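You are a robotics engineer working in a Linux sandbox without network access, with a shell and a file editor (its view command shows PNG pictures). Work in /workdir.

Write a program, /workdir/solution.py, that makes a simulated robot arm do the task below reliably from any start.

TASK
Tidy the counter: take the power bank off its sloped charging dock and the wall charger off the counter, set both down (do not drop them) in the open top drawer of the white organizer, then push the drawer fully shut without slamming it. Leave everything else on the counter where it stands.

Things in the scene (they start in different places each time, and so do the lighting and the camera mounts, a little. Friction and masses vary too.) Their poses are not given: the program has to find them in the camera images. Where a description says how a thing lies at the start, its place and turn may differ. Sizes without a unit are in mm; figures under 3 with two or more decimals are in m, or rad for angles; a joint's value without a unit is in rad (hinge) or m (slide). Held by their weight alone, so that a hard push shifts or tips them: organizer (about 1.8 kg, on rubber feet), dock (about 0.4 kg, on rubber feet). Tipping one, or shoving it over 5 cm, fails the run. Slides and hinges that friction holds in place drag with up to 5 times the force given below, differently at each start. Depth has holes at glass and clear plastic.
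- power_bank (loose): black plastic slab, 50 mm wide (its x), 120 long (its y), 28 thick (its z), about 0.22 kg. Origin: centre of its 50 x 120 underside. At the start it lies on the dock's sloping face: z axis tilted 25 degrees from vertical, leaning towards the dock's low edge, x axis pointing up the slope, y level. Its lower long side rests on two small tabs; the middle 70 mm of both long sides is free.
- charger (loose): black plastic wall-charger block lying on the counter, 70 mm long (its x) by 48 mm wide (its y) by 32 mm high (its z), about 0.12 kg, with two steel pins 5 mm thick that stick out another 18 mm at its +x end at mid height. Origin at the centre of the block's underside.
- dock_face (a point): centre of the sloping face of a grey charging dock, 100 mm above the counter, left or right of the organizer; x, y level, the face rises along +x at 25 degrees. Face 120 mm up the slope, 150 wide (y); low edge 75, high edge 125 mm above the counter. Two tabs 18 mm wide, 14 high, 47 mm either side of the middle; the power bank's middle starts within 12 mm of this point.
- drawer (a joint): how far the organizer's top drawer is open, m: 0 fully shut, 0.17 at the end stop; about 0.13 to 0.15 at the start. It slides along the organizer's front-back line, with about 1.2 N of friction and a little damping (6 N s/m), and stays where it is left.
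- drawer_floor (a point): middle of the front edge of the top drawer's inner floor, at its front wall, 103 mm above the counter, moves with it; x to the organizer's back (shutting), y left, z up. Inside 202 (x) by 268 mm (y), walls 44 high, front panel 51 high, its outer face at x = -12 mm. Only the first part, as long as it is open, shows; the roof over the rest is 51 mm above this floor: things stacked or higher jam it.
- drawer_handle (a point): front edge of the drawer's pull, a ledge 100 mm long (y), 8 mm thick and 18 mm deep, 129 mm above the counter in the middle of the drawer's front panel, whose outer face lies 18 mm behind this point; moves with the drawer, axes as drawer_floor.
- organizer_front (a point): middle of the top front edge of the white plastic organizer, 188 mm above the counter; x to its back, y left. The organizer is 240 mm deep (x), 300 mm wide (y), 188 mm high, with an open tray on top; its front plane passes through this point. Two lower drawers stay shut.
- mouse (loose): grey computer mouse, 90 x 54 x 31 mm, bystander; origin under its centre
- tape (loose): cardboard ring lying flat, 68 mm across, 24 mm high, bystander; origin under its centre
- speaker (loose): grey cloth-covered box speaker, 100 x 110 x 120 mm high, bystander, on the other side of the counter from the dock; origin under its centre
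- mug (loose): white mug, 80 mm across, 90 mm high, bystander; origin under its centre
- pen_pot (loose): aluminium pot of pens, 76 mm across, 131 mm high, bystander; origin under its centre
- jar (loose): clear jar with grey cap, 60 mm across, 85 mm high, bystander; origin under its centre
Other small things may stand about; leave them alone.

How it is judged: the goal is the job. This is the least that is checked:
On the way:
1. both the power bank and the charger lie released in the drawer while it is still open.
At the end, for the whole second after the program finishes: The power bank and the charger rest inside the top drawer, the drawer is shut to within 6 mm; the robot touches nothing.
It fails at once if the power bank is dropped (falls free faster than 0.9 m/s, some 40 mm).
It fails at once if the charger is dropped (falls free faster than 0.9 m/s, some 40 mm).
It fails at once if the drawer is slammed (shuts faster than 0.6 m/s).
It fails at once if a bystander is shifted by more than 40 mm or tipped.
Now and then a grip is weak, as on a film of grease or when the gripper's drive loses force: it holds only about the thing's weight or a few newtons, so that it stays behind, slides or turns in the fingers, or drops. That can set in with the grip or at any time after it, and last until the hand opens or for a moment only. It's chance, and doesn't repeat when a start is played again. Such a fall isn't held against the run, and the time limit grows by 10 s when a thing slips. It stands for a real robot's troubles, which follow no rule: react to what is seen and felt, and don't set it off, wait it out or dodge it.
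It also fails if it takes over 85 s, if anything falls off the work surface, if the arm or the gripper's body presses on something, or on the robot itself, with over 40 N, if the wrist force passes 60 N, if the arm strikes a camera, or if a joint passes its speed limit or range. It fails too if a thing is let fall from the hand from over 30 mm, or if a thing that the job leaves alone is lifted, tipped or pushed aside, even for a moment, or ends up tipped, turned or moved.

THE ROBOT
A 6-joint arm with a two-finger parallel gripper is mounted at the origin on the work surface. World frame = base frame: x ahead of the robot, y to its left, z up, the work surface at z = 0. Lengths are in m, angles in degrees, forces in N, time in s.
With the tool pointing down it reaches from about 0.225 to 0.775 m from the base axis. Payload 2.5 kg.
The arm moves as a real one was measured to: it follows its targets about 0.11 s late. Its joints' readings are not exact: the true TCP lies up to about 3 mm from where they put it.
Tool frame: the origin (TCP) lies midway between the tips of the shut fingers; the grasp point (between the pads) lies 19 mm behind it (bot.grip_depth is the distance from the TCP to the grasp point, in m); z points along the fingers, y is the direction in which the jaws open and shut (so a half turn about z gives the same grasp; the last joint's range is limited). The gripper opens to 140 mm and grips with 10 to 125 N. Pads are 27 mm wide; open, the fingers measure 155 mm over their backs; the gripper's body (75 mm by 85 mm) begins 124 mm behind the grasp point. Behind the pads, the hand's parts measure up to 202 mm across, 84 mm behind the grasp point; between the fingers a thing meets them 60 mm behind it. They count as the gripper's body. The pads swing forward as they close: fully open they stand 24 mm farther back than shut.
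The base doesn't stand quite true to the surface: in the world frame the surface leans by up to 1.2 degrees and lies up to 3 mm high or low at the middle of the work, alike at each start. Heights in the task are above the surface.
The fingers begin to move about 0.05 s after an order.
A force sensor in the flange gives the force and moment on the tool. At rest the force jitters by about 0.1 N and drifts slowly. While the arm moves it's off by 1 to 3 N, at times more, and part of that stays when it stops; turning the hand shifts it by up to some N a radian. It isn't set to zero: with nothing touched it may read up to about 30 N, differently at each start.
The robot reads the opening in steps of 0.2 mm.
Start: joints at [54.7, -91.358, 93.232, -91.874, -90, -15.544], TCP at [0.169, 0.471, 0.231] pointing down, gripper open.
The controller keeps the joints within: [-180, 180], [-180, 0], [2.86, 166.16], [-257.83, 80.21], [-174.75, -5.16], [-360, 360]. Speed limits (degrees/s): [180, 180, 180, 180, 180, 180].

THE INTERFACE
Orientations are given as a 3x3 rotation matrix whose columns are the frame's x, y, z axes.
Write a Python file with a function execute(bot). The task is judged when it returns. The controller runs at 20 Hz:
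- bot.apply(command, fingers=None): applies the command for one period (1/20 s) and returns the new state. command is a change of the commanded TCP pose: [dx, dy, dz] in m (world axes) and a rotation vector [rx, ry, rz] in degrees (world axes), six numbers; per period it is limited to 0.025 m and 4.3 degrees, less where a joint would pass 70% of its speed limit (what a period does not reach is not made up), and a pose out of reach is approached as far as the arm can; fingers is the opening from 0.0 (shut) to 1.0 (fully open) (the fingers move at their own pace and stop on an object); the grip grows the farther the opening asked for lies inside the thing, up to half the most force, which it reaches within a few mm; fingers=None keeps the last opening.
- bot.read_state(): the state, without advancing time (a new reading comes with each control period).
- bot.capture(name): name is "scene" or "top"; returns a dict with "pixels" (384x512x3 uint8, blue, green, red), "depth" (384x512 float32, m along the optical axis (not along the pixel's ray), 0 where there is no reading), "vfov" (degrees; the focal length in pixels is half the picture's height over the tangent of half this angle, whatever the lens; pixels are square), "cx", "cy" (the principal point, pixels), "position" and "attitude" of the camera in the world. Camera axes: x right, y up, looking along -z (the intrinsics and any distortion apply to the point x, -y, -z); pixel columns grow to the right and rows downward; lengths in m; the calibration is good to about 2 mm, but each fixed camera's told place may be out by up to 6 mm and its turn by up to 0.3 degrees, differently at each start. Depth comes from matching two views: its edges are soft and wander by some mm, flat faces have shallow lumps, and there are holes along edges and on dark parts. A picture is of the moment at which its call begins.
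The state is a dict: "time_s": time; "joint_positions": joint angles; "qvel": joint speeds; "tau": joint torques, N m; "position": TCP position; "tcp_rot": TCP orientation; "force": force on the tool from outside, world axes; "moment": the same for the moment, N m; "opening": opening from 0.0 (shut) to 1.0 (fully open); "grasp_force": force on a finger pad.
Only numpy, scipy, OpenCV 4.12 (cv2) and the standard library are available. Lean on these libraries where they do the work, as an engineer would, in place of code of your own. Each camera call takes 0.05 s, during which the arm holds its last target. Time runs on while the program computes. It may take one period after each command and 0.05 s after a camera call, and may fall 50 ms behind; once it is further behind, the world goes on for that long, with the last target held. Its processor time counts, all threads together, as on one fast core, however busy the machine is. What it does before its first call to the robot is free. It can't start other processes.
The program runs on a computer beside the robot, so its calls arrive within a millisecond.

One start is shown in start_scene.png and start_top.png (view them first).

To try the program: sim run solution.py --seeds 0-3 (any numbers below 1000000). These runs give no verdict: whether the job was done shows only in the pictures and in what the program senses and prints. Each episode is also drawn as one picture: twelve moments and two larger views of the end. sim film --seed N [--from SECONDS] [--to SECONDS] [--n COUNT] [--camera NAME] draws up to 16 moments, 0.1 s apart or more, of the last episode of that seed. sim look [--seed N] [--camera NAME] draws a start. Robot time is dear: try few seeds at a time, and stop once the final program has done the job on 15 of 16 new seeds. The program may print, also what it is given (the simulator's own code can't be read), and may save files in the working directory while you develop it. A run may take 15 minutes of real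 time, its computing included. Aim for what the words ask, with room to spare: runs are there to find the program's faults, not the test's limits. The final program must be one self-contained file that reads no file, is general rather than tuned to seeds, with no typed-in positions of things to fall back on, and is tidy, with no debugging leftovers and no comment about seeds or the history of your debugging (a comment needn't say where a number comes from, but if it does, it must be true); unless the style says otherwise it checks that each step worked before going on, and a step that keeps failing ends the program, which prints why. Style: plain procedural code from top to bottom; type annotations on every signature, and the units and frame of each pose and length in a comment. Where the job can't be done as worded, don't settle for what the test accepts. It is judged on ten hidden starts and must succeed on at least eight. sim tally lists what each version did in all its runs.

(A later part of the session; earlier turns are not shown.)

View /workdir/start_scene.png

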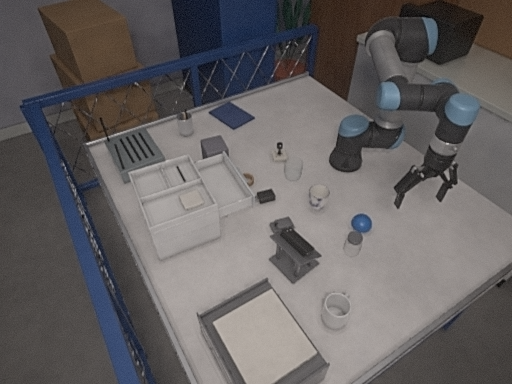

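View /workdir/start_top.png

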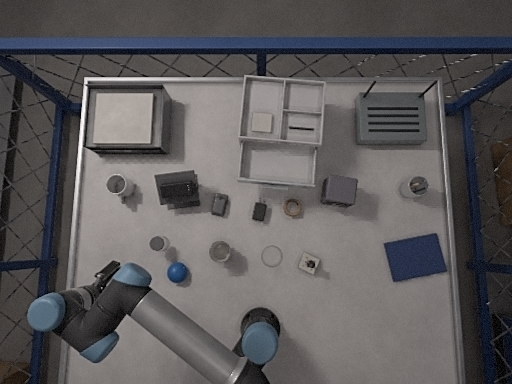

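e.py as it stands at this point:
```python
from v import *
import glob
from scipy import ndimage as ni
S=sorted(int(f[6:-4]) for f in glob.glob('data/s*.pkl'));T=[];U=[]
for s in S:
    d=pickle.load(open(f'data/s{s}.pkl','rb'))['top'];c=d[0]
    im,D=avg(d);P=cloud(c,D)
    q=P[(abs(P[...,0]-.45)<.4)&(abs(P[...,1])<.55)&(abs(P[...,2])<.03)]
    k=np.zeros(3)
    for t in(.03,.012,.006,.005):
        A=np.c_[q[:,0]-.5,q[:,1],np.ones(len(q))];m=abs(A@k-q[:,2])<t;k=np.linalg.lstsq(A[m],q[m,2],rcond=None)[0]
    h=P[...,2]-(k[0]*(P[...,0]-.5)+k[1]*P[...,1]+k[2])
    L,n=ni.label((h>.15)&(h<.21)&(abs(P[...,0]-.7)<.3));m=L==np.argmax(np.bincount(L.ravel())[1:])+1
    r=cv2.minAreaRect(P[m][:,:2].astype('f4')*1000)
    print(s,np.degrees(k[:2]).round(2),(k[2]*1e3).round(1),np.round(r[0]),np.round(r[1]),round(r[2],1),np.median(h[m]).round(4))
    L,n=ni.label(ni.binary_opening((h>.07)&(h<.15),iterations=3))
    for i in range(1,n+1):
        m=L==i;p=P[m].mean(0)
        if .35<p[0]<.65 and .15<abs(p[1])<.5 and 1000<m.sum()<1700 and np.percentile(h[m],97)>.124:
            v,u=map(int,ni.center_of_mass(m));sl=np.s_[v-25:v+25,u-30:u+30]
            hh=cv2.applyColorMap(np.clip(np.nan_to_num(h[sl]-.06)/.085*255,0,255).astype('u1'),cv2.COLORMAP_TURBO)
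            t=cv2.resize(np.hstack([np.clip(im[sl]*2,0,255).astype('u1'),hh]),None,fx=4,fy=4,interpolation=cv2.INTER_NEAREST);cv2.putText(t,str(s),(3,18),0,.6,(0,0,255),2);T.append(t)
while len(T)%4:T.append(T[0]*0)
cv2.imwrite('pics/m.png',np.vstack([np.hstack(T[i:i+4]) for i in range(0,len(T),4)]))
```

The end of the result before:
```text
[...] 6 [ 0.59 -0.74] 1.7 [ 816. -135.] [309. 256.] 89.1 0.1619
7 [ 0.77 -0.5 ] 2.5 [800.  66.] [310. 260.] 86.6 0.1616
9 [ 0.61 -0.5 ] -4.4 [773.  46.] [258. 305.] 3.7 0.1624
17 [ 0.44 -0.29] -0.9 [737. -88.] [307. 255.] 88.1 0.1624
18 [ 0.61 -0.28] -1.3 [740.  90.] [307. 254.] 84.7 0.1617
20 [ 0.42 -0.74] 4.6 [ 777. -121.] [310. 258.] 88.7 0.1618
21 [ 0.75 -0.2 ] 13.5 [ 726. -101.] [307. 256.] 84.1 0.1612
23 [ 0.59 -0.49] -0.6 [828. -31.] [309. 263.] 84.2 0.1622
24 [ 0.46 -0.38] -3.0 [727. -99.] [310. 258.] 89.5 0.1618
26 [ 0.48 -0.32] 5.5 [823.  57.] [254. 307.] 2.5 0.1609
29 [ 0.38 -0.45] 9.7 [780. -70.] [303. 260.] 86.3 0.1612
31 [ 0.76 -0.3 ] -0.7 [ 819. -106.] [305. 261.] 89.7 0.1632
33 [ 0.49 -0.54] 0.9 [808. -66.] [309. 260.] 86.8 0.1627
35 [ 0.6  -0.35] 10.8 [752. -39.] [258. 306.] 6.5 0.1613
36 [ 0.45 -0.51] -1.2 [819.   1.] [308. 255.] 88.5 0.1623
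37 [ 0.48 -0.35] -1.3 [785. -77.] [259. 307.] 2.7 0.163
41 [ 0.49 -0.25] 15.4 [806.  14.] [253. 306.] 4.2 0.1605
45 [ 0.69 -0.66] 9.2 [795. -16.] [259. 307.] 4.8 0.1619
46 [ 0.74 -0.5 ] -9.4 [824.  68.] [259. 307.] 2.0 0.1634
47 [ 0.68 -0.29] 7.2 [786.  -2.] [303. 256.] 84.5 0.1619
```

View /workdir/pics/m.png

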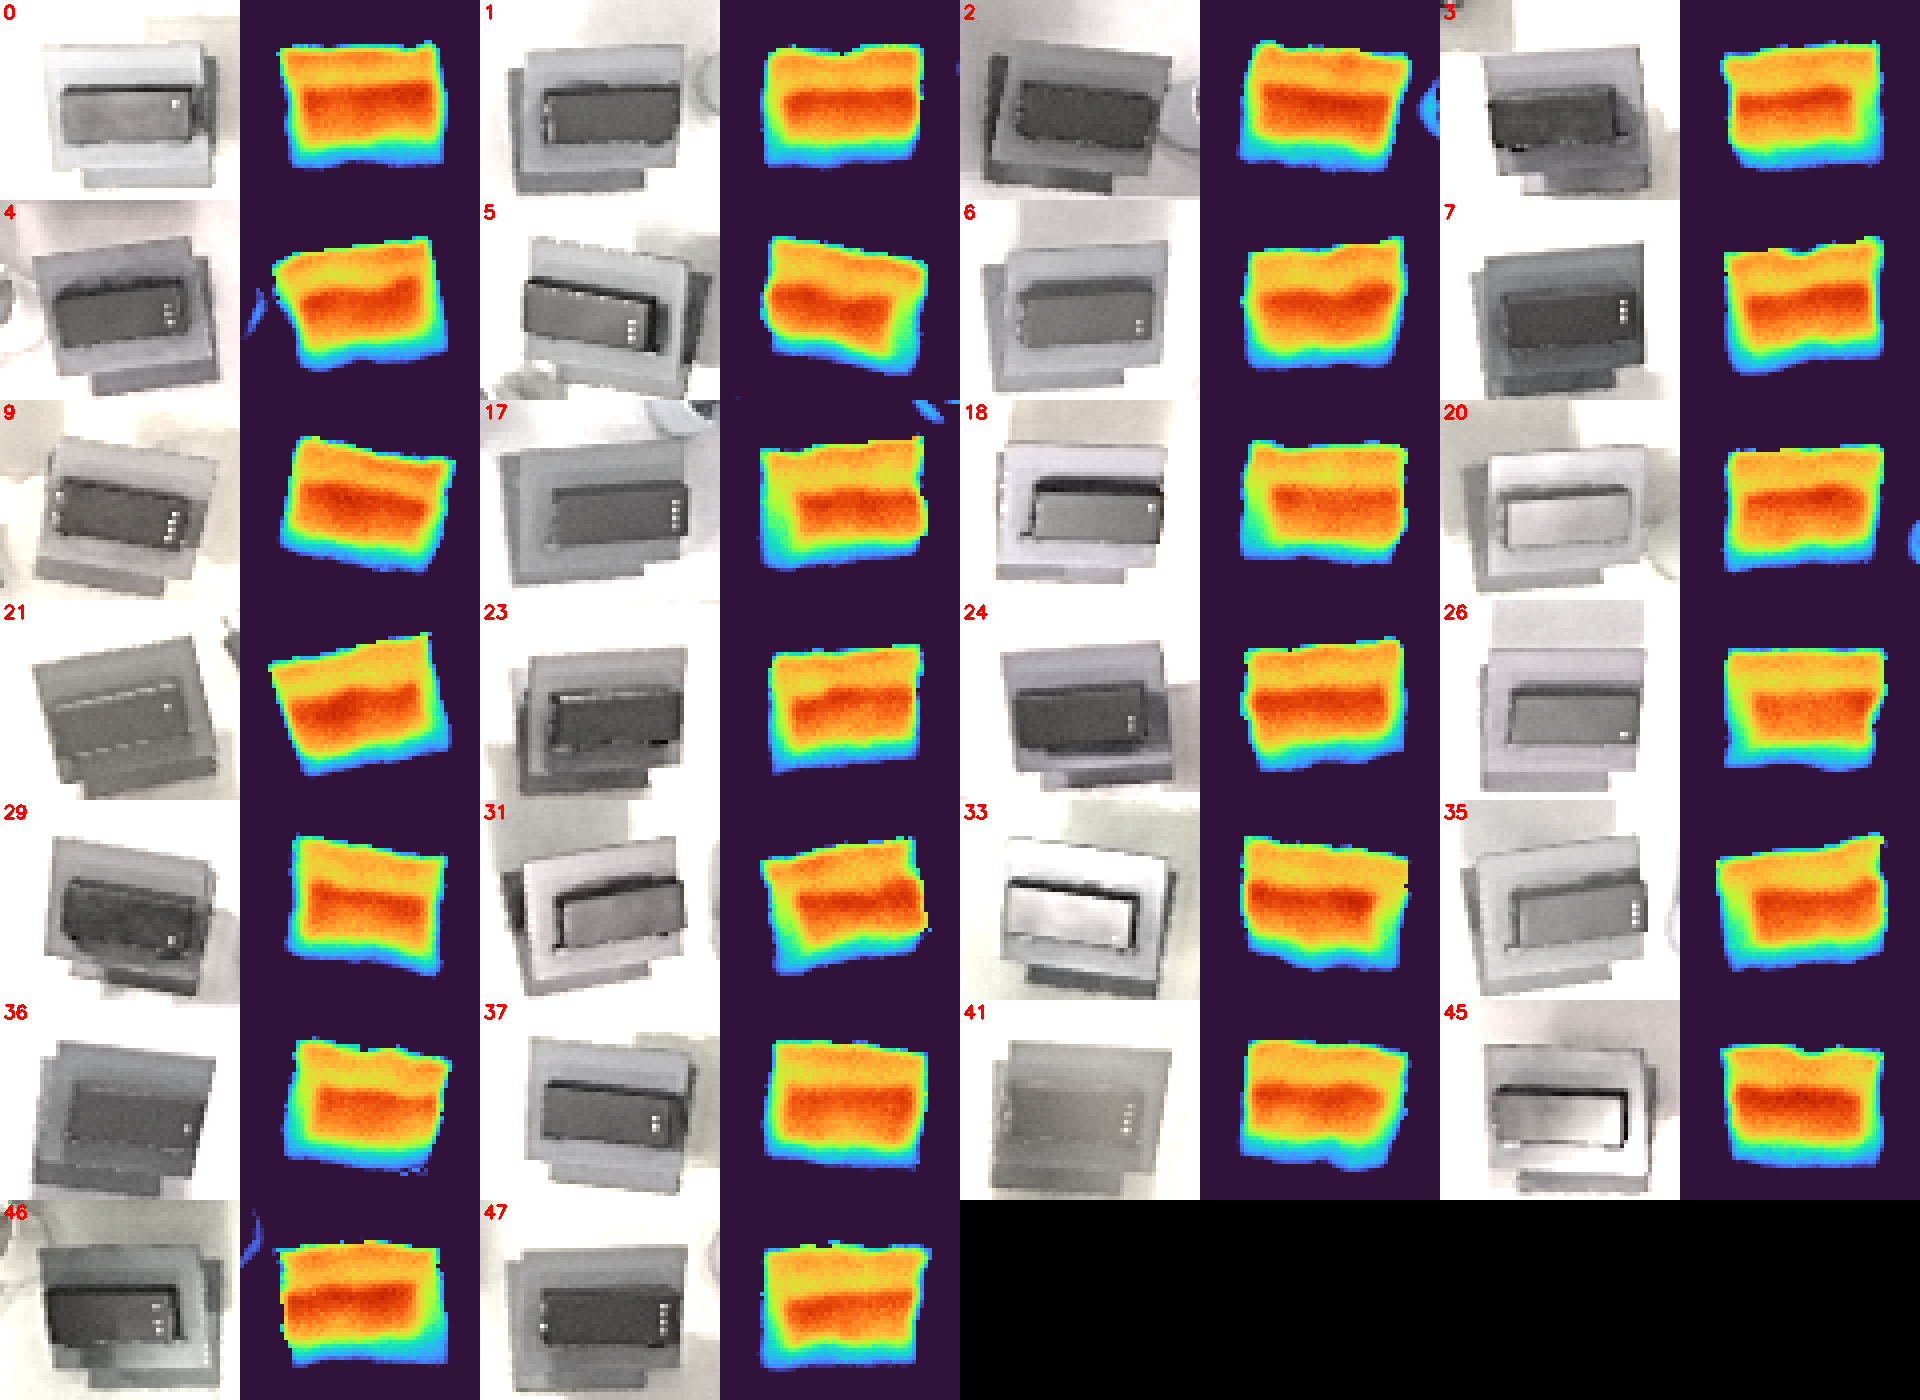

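```bash
cd /workdir; cat > p1.py <<'E'
"""Put the power bank and the charger into the organizer's top drawer, then shut it.

Units: lengths in m, angles in rad, forces in N, times in s, unless a comment says otherwise.
A pose is a 4x4 homogeneous matrix. Frames:
  world      the robot's base frame, used only when talking to the robot.
  counter    the world frame levelled on the counter as the top camera sees it; z is height.
  organizer  origin on the counter under the middle of the front plane; x back, y left, z up.
  dock       origin at the centre of the sloping face; x up the slope, z normal to the face.
  tool       origin at the TCP; z along the fingers, y along the jaws' travel.
  box        origin at a box's centre, axes along its edges.
"""
from dataclasses import dataclass
from functools import partial
from itertools import product
from typing import Any, Callable, NamedTuple, Optional, Sequence

import cv2
import numpy as np
from scipy import ndimage
from scipy.spatial.transform import Rotation

Array = np.ndarray


class Box(NamedTuple):
    pose: Array  # box frame in its parent frame (counter, unless said otherwise), m
    half: Array  # half sizes, m, box frame


class Item(NamedTuple):
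    name: str
    half: Array  # half sizes of the block, m, box frame, longest first
    pins: float  # how far pins may stick out along x, m


class View(NamedTuple):
    eye: Array     # camera position, m, counter frame
    rays: Array    # 3 x rows x columns, counter frame, scaled to fall by 1 in z
    height: Array  # per pixel, m above the counter, NaN in holes
    points: Array  # rows x columns x 3, m, counter frame
    shade: Array   # brightness per pixel as a share of the counter's


class Furniture(NamedTuple):
    organizer: Array  # pose, m, counter frame
    opening: float    # how far the drawer is open, m
    dock: Array       # pose, m, counter frame


class StepFailed(Exception):
    """A step did not work; the message says why."""


# The things, m.
POWER_BANK = Item("power bank", np.array([0.060, 0.025, 0.014]), 0.0)
CHARGER = Item("charger", np.array([0.035, 0.024, 0.016]), 0.018)
FLOOR = 0.103              # drawer floor, above the counter
ROOF = 0.154               # roof over the drawer and top of its front panel, above the counter
TRAY = 0.161               # floor of the tray on the organizer, above the counter
RIM = 0.188                # top of the organizer, above the counter
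HANDLE = 0.129             # middle of the pull, above the counter
HANDLE_REACH = 0.030       # from the drawer's inner front wall to the pull's front edge
DRAWER_HALF_WIDTH = 0.134  # inside
DRAWER_DEPTH = 0.202       # inside
DOCK_SLOPE = np.radians(25)
MID_REACH = np.array([0.5, 0.0, 0.0])  # m, world frame: where the counter is taken to be at z = 0

DEPTH_BLUR = 1.3  # softness of the depth picture's edges, pixels
UP = np.array([0.0, 0.0, 1.0])


# ---------------------------------------------------------------- geometry

def shift(x: float, y: float, z: float) -> Array:
    """Pose of a pure translation, m."""
    pose = np.eye(4)
    pose[:3, 3] = x, y, z
    return pose


def turn(x: float, y: float, z: float) -> Array:
    """Pose of a pure rotation by a rotation vector, rad."""
    pose = np.eye(4)
    pose[:3, :3] = cv2.Rodrigues(np.array([x, y, z], float))[0]
    return pose


def transform(pose: Array, points: Array) -> Array:
    """Points (m) given in the pose's own frame, in its parent frame."""
    return points @ pose[:3, :3].T + pose[:3, 3]


def local(pose: Array, points: Array) -> Array:
    """Points (m) given in the pose's parent frame, in its own frame."""
    return (points - pose[:3, 3]) @ pose[:3, :3]


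def rotation_between(start: Array, goal: Array) -> Array:
    """Rotation vector (rad, in the poses' parent frame) that turns one pose into the other."""
    return Rotation.from_matrix(goal[:3, :3] @ start[:3, :3].T).as_rotvec()


def span(frame: Array, low: Sequence[float], high: Sequence[float]) -> Box:
    """The box between two corners (m) given in a frame."""
    return Box(frame @ shift(*np.add(low, high) / 2), np.subtract(high, low) / 2)


def corners(box: Box) -> Array:
    """The eight corners, m, in the box's parent frame."""
    return transform(box.pose, np.array(list(product((-1, 1), repeat=3))) * box.half)


def organizer_boxes(pose: Array, opening: float) -> list[Box]:
    """The organizer at a pose (counter frame) with its drawer out by `opening` m."""
    front, side = -opening, DRAWER_HALF_WIDTH
    extents = [  # opposite corners, m, organizer frame
        ((0, -0.150, 0), (0.240, 0.150, TRAY)),                       # body
        ((0, -0.150, 0), (0.006, 0.150, RIM)),                        # its four walls
        ((0.234, -0.150, 0), (0.240, 0.150, RIM)),
        ((0, -0.150, 0), (0.240, -0.144, RIM)),
        ((0, 0.144, 0), (0.240, 0.150, RIM)),
        ((front, -side, FLOOR - 0.004), (0, side, FLOOR)),            # drawer floor
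        ((front, side, FLOOR), (0, side + 0.004, FLOOR + 0.044)),     # drawer sides
        ((front, -side - 0.004, FLOOR), (0, -side, FLOOR + 0.044)),
        ((front - 0.012, -0.145, FLOOR - 0.004), (front, 0.145, ROOF)),  # front panel
        ((front - HANDLE_REACH, -0.050, HANDLE - 0.004), (front, 0.050, HANDLE + 0.004)),
    ]
    return [span(pose, low, high) for low, high in extents]


def dock_plate(pose: Array) -> Box:
    """The plate under the dock's face, whose pose is given in the counter frame, m."""
    return span(pose, (-0.060, -0.075, -0.006), (0.060, 0.075, 0))


def furniture_boxes(furniture: Furniture) -> list[Box]:
    """The organizer and the dock's plate, counter frame."""
    return organizer_boxes(furniture.organizer, furniture.opening) + [dock_plate(furniture.dock)]


# ---------------------------------------------------------------- seeing

def photograph(bot: Any, frames: int) -> tuple[Array, Array, Array, Array]:
    """Average top pictures: camera position (m, world), rays (world), depth (m), brightness."""
    shots = [bot.capture("top") for _ in range(frames)]
    depths = np.stack([shot["depth"] for shot in shots])
    readings = (depths > 0).sum(axis=0)
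    depth = np.where(readings > 0, depths.sum(axis=0) / np.maximum(readings, 1), np.nan)
    colour = sum(shot["pixels"].astype(np.float32) for shot in shots) / frames
    shot = shots[0]
    focal = depth.shape[0] / 2 / np.tan(np.radians(shot["vfov"]) / 2)  # pixels
    row, column = np.indices(depth.shape)
    rays = np.dstack([(column - shot["cx"]) / focal, (shot["cy"] - row) / focal, -np.ones(depth.shape)])
    return shot["position"], rays @ shot["attitude"].T, depth, np.max(cv2.split(colour), axis=0)


def find_counter(bot: Any) -> Array:
    """Pose of the counter frame in the world (m), from a plane fitted to the depth picture."""
    eye, rays, depth, _ = photograph(bot, 2)
    points = (eye + rays * depth[..., None])[::3, ::3].reshape(-1, 3) - MID_REACH
    points = points[np.linalg.norm(points, axis=1) < 0.55]
    design = np.c_[points[:, :2], np.ones(len(points))]
    plane = np.zeros(3)  # slopes along x and y, height in m
    for band in (0.030, 0.012, 0.006, 0.005):  # m
        near = np.abs(design @ plane - points[:, 2]) < band
        if near.sum() < 500:
            raise StepFailed("the counter is not in view")
        plane = np.linalg.lstsq(design[near], points[near, 2], rcond=None)[0]
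    return shift(*MID_REACH) @ turn(plane[1], -plane[0], 0) @ shift(*-MID_REACH)


def look(bot: Any, counter: Array, frames: int = 4) -> View:
    """A top view in the counter frame (given in the world, m), depth scaled to fit the counter."""
    eye, rays, depth, brightness = photograph(bot, frames)
    eye, rays = local(counter, eye), rays @ counter[:3, :3]
    fall = -rays[..., 2] * depth  # m below the camera
    bare = np.abs(fall - eye[2]) < 0.025
    fall *= eye[2] / np.median(fall[bare])
    rays = rays / -rays[..., 2:]
    return View(eye, np.ascontiguousarray(rays.transpose(2, 0, 1), np.float32), eye[2] - fall,
                eye + rays * fall[..., None], brightness / np.median(brightness[bare]))


def crop(view: View, mask: Array, border: int) -> View:
    """The view around a mask, its rays dithered within their pixels so that renders vary smoothly."""
    left, top, width, rows = cv2.boundingRect(mask.astype(np.uint8))
    window = np.s_[max(top - border, 0):top + rows + border, max(left - border, 0):left + width + border]
    rays = view.rays[:, window[0], window[1]]
    row, column = np.indices(rays.shape[1:])
    rays = (rays + np.gradient(rays, axis=1) * ((row + 2 * column) % 5 - 2) / 5
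            + np.gradient(rays, axis=2) * ((2 * row + column) % 5 - 2) / 5)
    return View(view.eye, rays.astype(np.float32), view.height[window], view.points[window], view.shade[window])


def render(view: View, boxes: list[Box]) -> Array:
    """Height (m above the counter) at which each pixel's ray first meets a box, or else 0."""
    rays = view.rays.reshape(3, -1)
    height = np.zeros(rays.shape[1], np.float32)
    for box in boxes:
        inverse = 1 / (box.pose[:3, :3].T.astype(np.float32) @ rays + 1e-12)
        middle = -local(box.pose, view.eye).astype(np.float32)[:, None] * inverse
        reach = box.half.astype(np.float32)[:, None] * np.abs(inverse)
        enter, leave = (middle - reach).max(axis=0), (middle + reach).min(axis=0)
        height = np.maximum(height, (float(view.eye[2]) - enter) * (enter < leave))
    return height.reshape(view.height.shape)


def blur(image: Array, sigma: float) -> Array:
    """Gaussian blur, sigma in pixels."""
    return cv2.GaussianBlur(image.astype(np.float32), (0, 0), sigma)


def blobs(mask: Array, least: int, most: int) -> list[Array]:
    """Masks of the connected regions that have between `least` and `most` pixels."""
    count, labels, stats, _ = cv2.connectedComponentsWithStats(mask.astype(np.uint8), connectivity=4)
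    return [labels == i for i in range(1, count) if least <= stats[i, cv2.CC_STAT_AREA] <= most]


def without_slivers(mask: Array, width: int) -> Array:
    """The mask without its parts narrower than `width` pixels."""
    return cv2.morphologyEx(mask.astype(np.uint8), cv2.MORPH_OPEN, np.ones((width, width))) > 0


def fit(errors: Callable[[Array], Array], start: Sequence[float], steps: Sequence[float],
        rounds: int = 10) -> tuple[Array, float]:
    """Robust Gauss-Newton fit of a rendered model; returns the parameters and the mean loss.

    Renders change pixel by pixel, so slopes are taken over `steps` of about a pixel's worth.
    """
    values = np.array(start, float)
    for _ in range(rounds):
        error = errors(values)
        slopes = np.stack([errors(values + step) - errors(values - step) for step in np.diag(steps)]) / 2
        weighted = slopes / np.sqrt(1 + error ** 2)
        change = np.linalg.solve(weighted @ slopes.T + 0.1 * np.eye(len(steps)), -weighted @ error)
        values += np.clip(change, -3, 3) * steps
        if np.abs(change).max() < 0.06:
            break
    return values, float(np.mean(np.log1p(errors(values) ** 2)))


def height_errors(view: View, height: Array) -> Array:
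    """Rendered against measured heights (m), per pixel, in units of the depth's usual error."""
    return np.nan_to_num(blur(height, DEPTH_BLUR) - view.height).ravel() / 0.005


def outline_errors(view: View, covered: Array, black: float) -> Array:
    """A rendered outline against the pixels about as dark as the shade `black`, per pixel."""
    ground = np.maximum(cv2.dilate(cv2.medianBlur(view.shade, 3), np.ones((3, 3))), black + 0.3)
    darkness = np.clip(1.6 * (ground - view.shade) / (ground - black) - 0.3, 0, 1)
    return 6 * (blur(covered, 0.7) - blur(darkness, 0.5)).ravel()


def organizer_errors(view: View, values: Array) -> Array:
    """Errors of the organizer at x, y (m), yaw (rad) in the counter frame and an opening (m)."""
    x, y, yaw, opening = values
    return height_errors(view, render(view, organizer_boxes(shift(x, y, 0) @ turn(0, 0, yaw), opening)))


def find_organizer(view: View) -> tuple[Array, float]:
    """The organizer's pose (m, counter frame) and how far its drawer is open (m)."""
    tops = blobs(without_slivers((view.height > TRAY - 0.012) & (view.height < RIM + 0.020), 5), 4000, 9000)
    if not tops:
        raise StepFailed("the organizer is not in view")
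    top = max(tops, key=np.count_nonzero)
    centre, sides, angle = cv2.minAreaRect(view.points[top][:, :2].astype(np.float32))
    yaw = np.radians(angle if sides[0] < sides[1] else angle + 90)
    if np.cos(yaw) * centre[0] + np.sin(yaw) * centre[1] < 0:  # the drawer faces the robot
        yaw -= np.pi
    pose = shift(*centre, 0) @ turn(0, 0, yaw) @ shift(-0.120, 0, 0)
    x, y, z = local(pose, view.points).transpose(2, 0, 1)  # m, organizer frame
    raised = (x > -0.200) & (x < 0.240) & (np.abs(y) < 0.120) & (z > FLOOR - 0.010)
    body = max(blobs(raised, 1, raised.size), key=np.count_nonzero)
    opening = -np.percentile(x[body], 0.5) - 0.022
    start = [pose[0, 3], pose[1, 3], yaw, opening]
    values, loss = fit(partial(organizer_errors, crop(view, top | body, 5)), start, [0.003, 0.003, 0.02, 0.003], 6)
    if loss > 1.5:
        raise StepFailed("what stands on the counter does not match the organizer")
    return shift(values[0], values[1], 0) @ turn(0, 0, values[2]), float(values[3])


def dock_pose(x: float, y: float, yaw: float) -> Array:
    """The dock frame for a dock standing at x, y (m) and yaw (rad) in the counter frame."""
    return shift(x, y, 0.100) @ turn(0, 0, yaw) @ turn(0, -DOCK_SLOPE, 0)


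def dock_errors(view: View, values: Array) -> Array:
    """Errors of the dock at x, y, yaw (counter frame) with the power bank at a y (m, dock frame)."""
    face = dock_pose(*values[:3])
    bank = Box(face @ shift(0, values[3], POWER_BANK.half[2]) @ turn(0, 0, np.pi / 2), POWER_BANK.half)
    return height_errors(view, render(view, [dock_plate(face), bank]))


def find_furniture(view: View) -> Furniture:
    """The organizer, and the dock with the power bank still on it."""
    organizer, opening = find_organizer(view)
    beside = blur(render(view, organizer_boxes(organizer, opening)), 2) < 0.010
    best, best_loss = None, 1.2
    for blob in blobs(without_slivers(beside & (view.height > 0.100) & (view.height < 0.150), 5), 300, 1500):
        centre = view.points[blob].mean(axis=0)
        around = (np.linalg.norm(view.points - centre, axis=2) < 0.085) & (view.height > 0.065)
        points = view.points[around]
        slope = np.linalg.lstsq(np.c_[points[:, :2], np.ones(len(points))], points[:, 2], rcond=None)[0]
        start = [*points.mean(axis=0)[:2], np.arctan2(slope[1], slope[0]), 0]
        values, loss = fit(partial(dock_errors, crop(view, around, 5)), start, [0.003, 0.003, 0.04, 0.003])
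        #D print('   dock',values.round(3),round(loss,2))
        if loss < best_loss:
            best, best_loss = values, loss
    if best is None:
        raise StepFailed("the dock with the power bank is not in view")
    return Furniture(organizer, opening, dock_pose(*best[:3]))


def item_pose(base: Array, values: Array) -> Array:
    """`base` (counter frame) moved in its own frame by x, y, yaw and, if given, z, roll, pitch (m, rad)."""
    x, y, yaw, z, roll, pitch = np.r_[values, np.zeros(6 - len(values))]
    return base @ shift(x, y, z) @ turn(0, 0, yaw) @ turn(roll, pitch, 0)


def item_errors(view: View, backdrop: Array, base: Box, black: Optional[float], values: Array) -> Array:
    """Errors of a block moved from `base` before a backdrop of heights (m); by depth only without `black`."""
    height = render(view, [Box(item_pose(base.pose, values), base.half)])
    errors = height_errors(view, np.maximum(height, backdrop))
    return errors if black is None else np.r_[errors, outline_errors(view, height > backdrop, black)]


def fit_item(view: View, furniture: Furniture, item: Item, blob: Array, docked: bool) -> tuple[Box, float]:
    """The item's box (counter frame) that best explains a blob, and a misfit that is 0 at best."""
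    patch = crop(view, blob, 5)
    backdrop = render(patch, furniture_boxes(furniture))
    black = None if docked else float(np.median(view.shade[blob]))  # glare hides the outline on the dock
    top = np.nanpercentile(view.height[blob], 70)  # m above the counter
    level = max(height for height in (0, FLOOR, TRAY) if height < top)
    support = furniture.dock if docked else shift(0, 0, level)
    points = local(support, view.points[blob])
    thickness = np.percentile(points[:, 2], 80)  # m
    long_axis = np.linalg.eigh(np.cov(points[:, :2].T))[1][:, 1]
    yaw = np.arctan2(long_axis[1], long_axis[0])

    best_loss = np.inf
    lays = [np.eye(4), turn(np.pi / 2, 0, 0), turn(0, 0, np.pi / 2) @ turn(0, np.pi / 2, 0)]  # flat, on edge, on end
    for lay, swing in product(lays, (0, np.pi / 3, -np.pi / 3)):
        half = np.abs(lay[:3, :3]) @ item.half
        if lay is not lays[0] and abs(2 * half[2] - thickness) > 0.015:
            continue
        base = Box(support @ shift(*points.mean(axis=0)[:2], half[2]) @ turn(0, 0, yaw + swing), half)
        values, loss = fit(partial(item_errors, patch, backdrop, base, black), np.zeros(3), [0.002, 0.002, 0.07])
        if loss < best_loss:
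            best, best_lay, best_loss = Box(item_pose(base.pose, values), half), lay, loss
    # After a fall it may lean on something.
    values, loss = fit(partial(item_errors, patch, backdrop, best, black), np.zeros(6),
                       [0.002, 0.002, 0.07, 0.003, 0.1, 0.1], 14)
    #D print('      rest/free',round(best_loss,2),round(loss,2),values.round(3))
    if loss < 0.75 * best_loss and (np.hypot(values[4], values[5]) > 0.12 or abs(values[3]) > 0.008):
        best = Box(item_pose(best.pose, values), best.half)

    height = render(patch, [best])
    covered = height > backdrop
    size_misfit = abs(np.log(max(covered.sum(), 1) / blob.sum()))
    height_misfit = np.abs(height_errors(patch, np.maximum(height, backdrop)))[covered.ravel()].sum() / blob.sum()
    #D print('     ',item.name,best.pose[:3,3].round(3),'size %.2f h %.2f'%(size_misfit,height_misfit),black,blob.sum())
    return Box(best.pose @ best_lay, item.half), size_misfit + 0.2 * height_misfit + (0.3 if docked else black)


def find_item(view: View, furniture: Furniture, item: Item) -> Box:
    """The item's box (counter frame), whether it lies on the dock, the counter or the organizer."""
    relief = view.height - blur(render(view, furniture_boxes(furniture)), DEPTH_BLUR)  # m
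    x, y, z = local(furniture.dock, view.points).transpose(2, 0, 1)  # m, dock frame
    over_dock = (np.abs(x) < 0.070) & (np.abs(y) < 0.085) & (z > -0.020)
    docked = over_dock & (z > 0.014) & (z < 0.060)
    loose = ~over_dock & (relief > 0.008) & (view.height < RIM + 0.050) & (view.shade < 0.6)
    area = 4 * item.half[0] * item.half[1] / (view.eye[2] * np.linalg.norm(view.rays[:, 192, 256] - view.rays[:, 192, 257])) ** 2
    best, best_misfit = None, 1.0
    for mask in (docked, loose):
        for blob in blobs(without_slivers(mask, 3), int(0.2 * area), int(2 * area)):
            if np.linalg.norm(view.points[blob].mean(axis=0)[:2]) > 0.8:
                continue
            box, misfit = fit_item(view, furniture, item, blob, mask is docked)
            if misfit < best_misfit:
                best, best_misfit = box, misfit
    if best is None:
        raise StepFailed(f"the {item.name} is not in view")
    return best
E
cat > t1.py <<'E'
import sys,glob,pickle,time,itertools
src=open('p1.py').read()
if '-v' in sys.argv: src=src.replace('#D ','')
exec(src)
cv2.setNumThreads(1)
class B:
    def __init__(s,n): s.i=itertools.cycle(pickle.load(open(f'data/s{n}.pkl','rb'))['top'])
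    def capture(s,n): s.c=next(s.i);return s.c
def draw(b,C,boxes,ctr,r,k):
    c=b.c;f=192/np.tan(np.radians(c['vfov'])/2)
    def pr(p):
        q=(transform(C,p)-c['position'])@c['attitude'];return np.stack([c['cx']+f*q[...,0]/-q[...,2],c['cy']+f*q[...,1]/q[...,2]],-1)
    u,v=pr(ctr).astype(int);im=np.mean([b.capture(0)['pixels'] for _ in range(4)],0)
    t=cv2.resize(np.clip(im[v-r:v+r,u-r:u+r]*1.4,0,255).astype('u1'),(k,k),interpolation=cv2.INTER_CUBIC)
    for x in boxes:
        p=(pr(corners(x))-[u-r,v-r]+.5)*k/2/r-.5
        cv2.polylines(t,[(p[[1,3,7,5]]*16).astype('i4')],True,(0,0,255),1,cv2.LINE_AA,4)
    return t
if __name__=='__main__':
  S=[int(a) for a in sys.argv[1:] if a!='-v'] or sorted(int(f[6:-4]) for f in glob.glob('data/s*.pkl'));T=[]
  for s in S:
    b=B(s);t0=time.process_time();C=find_counter(b);v=look(b,C);t1=time.process_time();F=find_furniture(v);t2=time.process_time()
    pb=find_item(v,F,POWER_BANK);ch=find_item(v,F,CHARGER);t3=time.process_time()
    print(s,'open %.4f'%F.opening,'bank',(local(F.dock,pb.pose[:3,3])*1e3).round(1),np.degrees(np.arcsin(F.dock[:3,0]@pb.pose[:3,0])).round(1),'ch',local(F.organizer,ch.pose[:3,3]).round(3),np.diff([t0,t1,t2,t3]).round(2))
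    O=organizer_boxes(F.organizer,F.opening)
    t=np.hstack([draw(b,C,[O[1],O[-2],O[-1]],transform(F.organizer,np.array([-.07,0,.15])),48,280),np.vstack([draw(b,C,[pb,dock_plate(F.dock)],pb.pose[:3,3],26,140),draw(b,C,[ch],ch.pose[:3,3],16,140)])]);cv2.putText(t,str(s),(3,18),0,.6,(255,0,0),2);T.append(t)
  while len(T)%4:T.append(T[0]*0)
  cv2.imwrite('pics/m.png',np.vstack([np.hstack(T[i:i+4]) for i in range(0,len(T),4)]))
E
export OMP_NUM_THREADS=1 OPENBLAS_NUM_THREADS=1; python3 t1.py -v 0 2 41 47; python3 t1.py
```

View /workdir/pics/m.png

```text
   dock [ 0.63  -0.279 -0.973  0.004] 1.92
   dock [ 0.508  0.328  0.014 -0.009] 0.58
      rest/free 0.62 0.62 [-0.001 -0.    -0.011 -0.     0.062 -0.032]
      power bank [0.503 0.319 0.113] size 0.10 h 0.47 None 475
      rest/free 1.83 1.47 [-0.     0.004 -0.043  0.072 -0.635  0.179]
      power bank [ 0.614 -0.25   0.025] size 0.98 h 15.40 0.41894352436065674 119
      rest/free 0.77 0.74 [-0.001  0.001 -0.023 -0.007 -0.169  0.001]
      power bank [ 0.403 -0.095  0.014] size 0.59 h 3.16 0.5482695698738098 231
      rest/free 0.82 0.48 [-0.002  0.01  -0.515 -0.012 -0.163 -0.511]
      power bank [0.422 0.182 0.002] size 0.29 h 1.59 0.4025501012802124 223
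      rest/free 1.33 1.15 [ 0.     0.005  0.067 -0.013  0.031 -0.01 ]
      power bank [ 0.276 -0.663  0.014] size 0.03 h 2.66 0.5336976051330566 515
      rest/free 2.06 2.14 [-0.001  0.007 -0.117  0.111  0.629  0.194]
      power bank [ 0.047 -0.002  0.014] size 0.17 h 9.66 0.3187613785266876 593
      rest/free 1.84 1.62 [ 0.003  0.002 -0.134  0.075 -0.573 -0.353]
      charger [ 0.614 -0.249  0.024] size 0.55 h 12.02 0.41894352436065674 119
      rest/free 0.51 0.44 [-0.     0.002 -0.071 -0.003 -0.519 -0.136]
      charger [ 0.401 -0.095  0.016] size 0.04 h 0.62 0.5482695698738098 231
      rest/free 0.26 0.24 [ 0.     0.     0.002 -0.001 -0.027 -0.024]
      charger [0.399 0.189 0.016] size 0.12 h 0.57 0.4025501012802124 223
      rest/free 1.27 1.41 [-0.007  0.002 -0.115 -0.002  0.023  0.279]
      charger [ 0.249 -0.184  0.035] size 1.03 h 8.00 0.3533697724342346 47
0 open 0.1408 bank [ 1.  -9.3 14. ] -4.8 ch [-0.259  0.178  0.016] [0.08 0.24 0.96]
   dock [ 0.579  0.335  0.049 -0.002] 2.13
   dock [ 0.508 -0.409 -0.086  0.005] 0.74
      rest/free 0.49 0.48 [ 0.    -0.    -0.005  0.001  0.048 -0.001]
      power bank [ 0.502 -0.404  0.113] size 0.13 h 0.46 None 438
      rest/free 2.33 1.96 [ 0.008  0.002  0.27   0.082 -0.754  0.25 ]
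      power bank [0.584 0.302 0.014] size 0.59 h 19.57 0.41491395235061646 233
      rest/free 1.7 1.24 [ 0.018 -0.009 -0.095  0.032 -0.374  0.637]
      power bank [ 0.513 -0.551  0.046] size 0.40 h 4.57 0.456978976726532 229
      rest/free 0.68 0.5 [-0.004 -0.015 -0.448  0.012  0.678 -0.188]
      power bank [ 0.496 -0.223  0.026] size 0.08 h 1.25 0.2141491323709488 176
      rest/free 2.3 2.28 [0.002 0.003 0.041 0.121 0.972 0.047]
      power bank [0.045 0.005 0.014] size 0.20 h 10.47 0.3824091851711273 586
      rest/free 2.26 1.99 [ 0.006  0.    -0.034  0.092  0.387 -0.103]
      charger [0.571 0.302 0.016] size 0.07 h 11.77 0.41491395235061646 233
      rest/free 1.48 1.21 [ 0.009 -0.019 -0.191  0.028 -0.652 -0.412]
      charger [ 0.527 -0.586  0.035] size 0.09 h 4.17 0.456978976726532 229
      rest/free 0.43 0.43 [-0.    -0.     0.031  0.002  0.022  0.038]
      charger [ 0.47  -0.22   0.016] size 0.08 h 0.94 0.2141491323709488 176
      rest/free 0.65 0.54 [-0.003 -0.002  0.019 -0.009  0.575  0.132]
      charger [ 0.467 -0.429  0.016] size 0.67 h 3.09 0.3355640470981598 42
      rest/free 0.83 0.27 [ 0.001 -0.    -0.021 -0.02  -0.211 -0.039]
      charger [ 0.312 -0.522 -0.004] size 1.26 h 1.85 0.5535372495651245 58
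      rest/free 1.48 1.33 [-0.001  0.001  0.004 -0.008  0.216 -0.022]
      charger [0.278 0.156 0.016] size 1.70 h 13.31 0.5506691932678223 43
      rest/free 1.18 0.6 [ 0.001  0.003 -0.223 -0.016  0.006  0.272]
      charger [ 0.256 -0.525 -0.   ] size 1.36 h 3.41 0.5659655928611755 67
2 open 0.1389 bank [-0.2  4.7 14. ] 0.2 ch [-0.155 -0.149  0.016] [0.08 0.22 1.19]
   dock [ 0.54   0.353  1.352 -0.007] 1.83
   dock [ 0.537 -0.338 -0.074  0.011] 0.56
      rest/free 0.37 0.37 [-0.     0.    -0.006  0.    -0.028 -0.013]
      power bank [ 0.532 -0.327  0.113] size 0.11 h 0.45 None 458
      rest/free 2.12 1.73 [-0.007  0.006  0.054  0.087 -0.815 -0.04 ]
      power bank [0.546 0.33  0.014] size 0.47 h 17.05 0.4176136255264282 276
      rest/free 0.6 0.55 [-0.001 -0.     0.039 -0.008  0.013 -0.35 ]
      power bank [ 0.482 -0.009  0.014] size 0.34 h 1.94 0.469696968793869 226
      rest/free 2.0 2.08 [0.001 0.005 0.03  0.122 0.615 0.011]
      power bank [0.036 0.008 0.014] size 0.02 h 12.95 0.3551136255264282 484
      rest/free 2.07 1.89 [-0.003  0.007  0.103  0.091  0.17  -0.267]
      charger [0.529 0.334 0.016] size 0.07 h 9.67 0.4176136255264282 276
      rest/free 0.32 0.31 [ 0.     0.     0.026 -0.001 -0.063 -0.095]
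      charger [ 0.46  -0.013  0.016] size 0.03 h 0.52 0.469696968793869 226
      rest/free 1.18 0.86 [-0.002  0.001 -0.048 -0.02   0.601 -0.308]
      charger [ 0.495 -0.336 -0.004] size 0.88 h 1.93 0.45549243688583374 52
41 open 0.1408 bank [-0.3 10.8 14. ] -1.1 ch [-0.227  0.     0.016] [0.04 0.21 0.6 ]
   dock [0.554 0.28  0.209 0.012] 1.67
   dock [ 0.498 -0.352 -0.01   0.001] 0.59
      rest/free 0.66 0.58 [-0.001  0.001 -0.022 -0.003 -0.03  -0.046]
      power bank [ 0.49  -0.351  0.112] size 0.28 h 0.97 None 401
      rest/free 2.24 1.9 [-0.012  0.002 -0.099  0.086 -0.539 -0.668]
      power bank [0.531 0.294 0.014] size 0.45 h 19.70 0.39056605100631714 275
      rest/free 0.58 0.46 [ 0.002 -0.007  0.342  0.025 -0.372  0.622]
      power bank [ 0.539 -0.118  0.014] size 0.01 h 1.85 0.22264151275157928 159
      rest/free 0.83 0.55 [-0.013 -0.001 -0.003  0.001  0.405  0.122]
      power bank [ 0.399 -0.046  0.015] size 0.83 h 1.62 0.473584920167923 101
      rest/free 2.06 2.08 [ 0.     0.003 -0.003  0.117  0.869  0.028]
      power bank [0.045 0.009 0.014] size 0.07 h 11.11 0.4094339609146118 527
      rest/free 1.12 1.02 [ 0.005  0.002  0.057 -0.003  0.223 -0.034]
      charger [ 0.491 -0.347  0.114] size 0.22 h 0.92 None 401
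      rest/free 2.22 2.05 [ 0.002  0.001 -0.04   0.088  0.165 -0.473]
      charger [0.536 0.27  0.016] size 0.09 h 10.33 0.39056605100631714 275
      rest/free 2.03 1.26 [ 1.00e-03  1.50e-02  3.19e-01  3.90e-02 -1.03e+00 -1.77e-01]
      charger [ 0.571 -0.55   0.055] size 1.69 h 11.54 0.5 45
      rest/free 2.37 2.07 [ 0.007 -0.003  0.351  0.028 -0.528 -0.012]
      charger [ 0.558 -0.532  0.024] size 1.15 h 14.36 0.42075473070144653 52
      rest/free 0.34 0.33 [ 0.    -0.002  0.014 -0.002 -0.361 -0.033]
      charger [ 0.513 -0.128  0.016] size 0.02 h 1.36 0.22264151275157928 159
      rest/free 0.66 0.52 [-0.001 -0.001 -0.06  -0.006  0.601  0.072]
      charger [ 0.423 -0.036  0.016] size 0.75 h 2.24 0.473584920167923 101
      rest/free 1.52 0.97 [ 0.    -0.001  0.031 -0.016  0.247 -0.001]
      charger [ 0.279 -0.577 -0.   ] size 1.44 h 3.22 0.5830188393592834 61
      rest/free 1.07 0.57 [-0.    -0.    -0.083 -0.017 -0.143  0.16 ]
      charger [ 0.239 -0.52  -0.001] size 1.45 h 3.54 0.5735849142074585 62
      rest/free 1.39 1.16 [-0.003  0.001  0.021 -0.012  0.024  0.165]
      charger [ 0.25  -0.183  0.035] size 1.11 h 10.37 0.33396226167678833 45
      rest/free 1.3 1.07 [-0.004 -0.003 -0.234  0.006  0.607  0.312]
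      charger [0.21  0.314 0.024] size 1.27 h 5.88 0.5084905624389648 46
      rest/free 2.35 2.4 [-0.006  0.004 -0.405  0.037 -0.47  -0.704]
      charger [-0.009  0.07   0.185] size 1.53 h 82.15 0.36320754885673523 52
47 open 0.1471 bank [ -1.3 234.7 -94.3] -60.6 ch [-0.139 -0.151  0.016] [0.05 0.15 1.28]
0 open 0.1408 bank [ 1.  -9.3 14. ] -4.8 ch [-0.259  0.178  0.016] [0.08 0.26 1.35]
1 open 0.1284 bank [-0.3 -6.4 14. ] -0.1 ch [-0.199  0.249  0.016] [0.11 0.3  1.28]
2 open 0.1389 bank [-0.2  4.7 14. ] 0.2 ch [-0.155 -0.149  0.016] [0.05 0.22 1.55]
3 open 0.1248 bank [-1.3  7.8 14. ] -1.5 ch [-0.231  0.086  0.016] [0.05 0.24 1.39]
4 open 0.1340 bank [-1.8 -5.  14. ] 0.2 ch [-0.212 -0.154  0.016] [0.06 0.25 2.44]
5 open 0.1241 bank [-0.2  6.2 14. ] 2.2 ch [-0.243 -0.099  0.016] [0.07 0.27 1.24]
6 open 0.1420 bank [-0.4  3.4 14. ] -2.1 ch [-0.181  0.236  0.016] [0.04 0.16 1.11]
7 open 0.1318 bank [-0.9  1.2 14. ] -2.5 ch [-0.186 -0.151  0.016] [0.04 0.15 1.26]
9 open 0.1396 bank [-0.6  6.  14. ] -1.0 ch [-0.205 -0.151  0.016] [0.05 0.19 1.28]
17 open 0.1307 bank [ -2.8 -11.3  14. ] 2.3 ch [-0.174 -0.316  0.115] [0.04 0.23 0.86]
18 open 0.1404 bank [ -2.2 -12.   14. ] -0.5 ch [-0.106 -0.208  0.016] [0.05 0.21 0.79]
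20 open 0.1345 bank [-0.9  9.3 14. ] -4.0 ch [-0.22   0.005  0.016] [0.05 0.2  1.19]
21 open 0.1386 bank [-1.5  2.6 14. ] 1.5 ch [-0.089  0.18   0.016] [0.07 0.22 1.04]
23 open 0.1357 bank [-0.6  2.6 14. ] -0.5 ch [-0.125 -0.19   0.016] [0.05 0.19 0.95]
24 open 0.1355 bank [ 0.7  3.7 14. ] -2.8 ch [-0.081  0.181  0.016] [0.04 0.21 0.98]
26 open 0.1388 bank [-1.6 -6.2 14. ] -1.3 ch [-0.322  0.232  0.016] [0.04 0.21 1.08]
29 open 0.1282 bank [-1.2 -6.8 14. ] -1.8 ch [-0.18   0.17   0.016] [0.06 0.19 2.01]
31 open 0.1362 bank [ -1.4 -10.4  14. ] 0.1 ch [-0.226  0.196  0.016] [0.05 0.16 1.62]
33 open 0.1351 bank [-0.2  9.7 14. ] -1.1 ch [-0.255  0.06   0.016] [0.04 0.18 1.37]
35 open 0.1290 bank [ 0.3 -9.9 14. ] 1.8 ch [-0.156  0.28   0.016] [0.06 0.21 1.4 ]
36 open 0.1376 bank [-2.8 -3.6 14. ] -2.9 ch [-0.15  -0.33   0.113] [0.04 0.16 1.26]
37 open 0.1323 bank [-2.2 -7.3 14. ] -4.5 ch [-0.123  0.151  0.016] [0.08 0.24 0.96]
41 open 0.1408 bank [-0.3 10.8 14. ] -1.1 ch [-0.227  0.     0.016] [0.05 0.19 0.88]
45 open 0.1348 bank [ 0.7 -1.9 14. ] 1.4 ch [-0.216  0.122  0.016] [0.05 0.21 0.77]
46 open 0.1391 bank [-0.4  9.5 14. ] -3.4 ch [-0.189 -0.275  0.016] [0.07 0.26 1.63]
47 open 0.1471 bank [ -1.3 234.7 -94.3] -60.6 ch [-0.139 -0.151  0.016] [0.09 0.31 2.04]
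```

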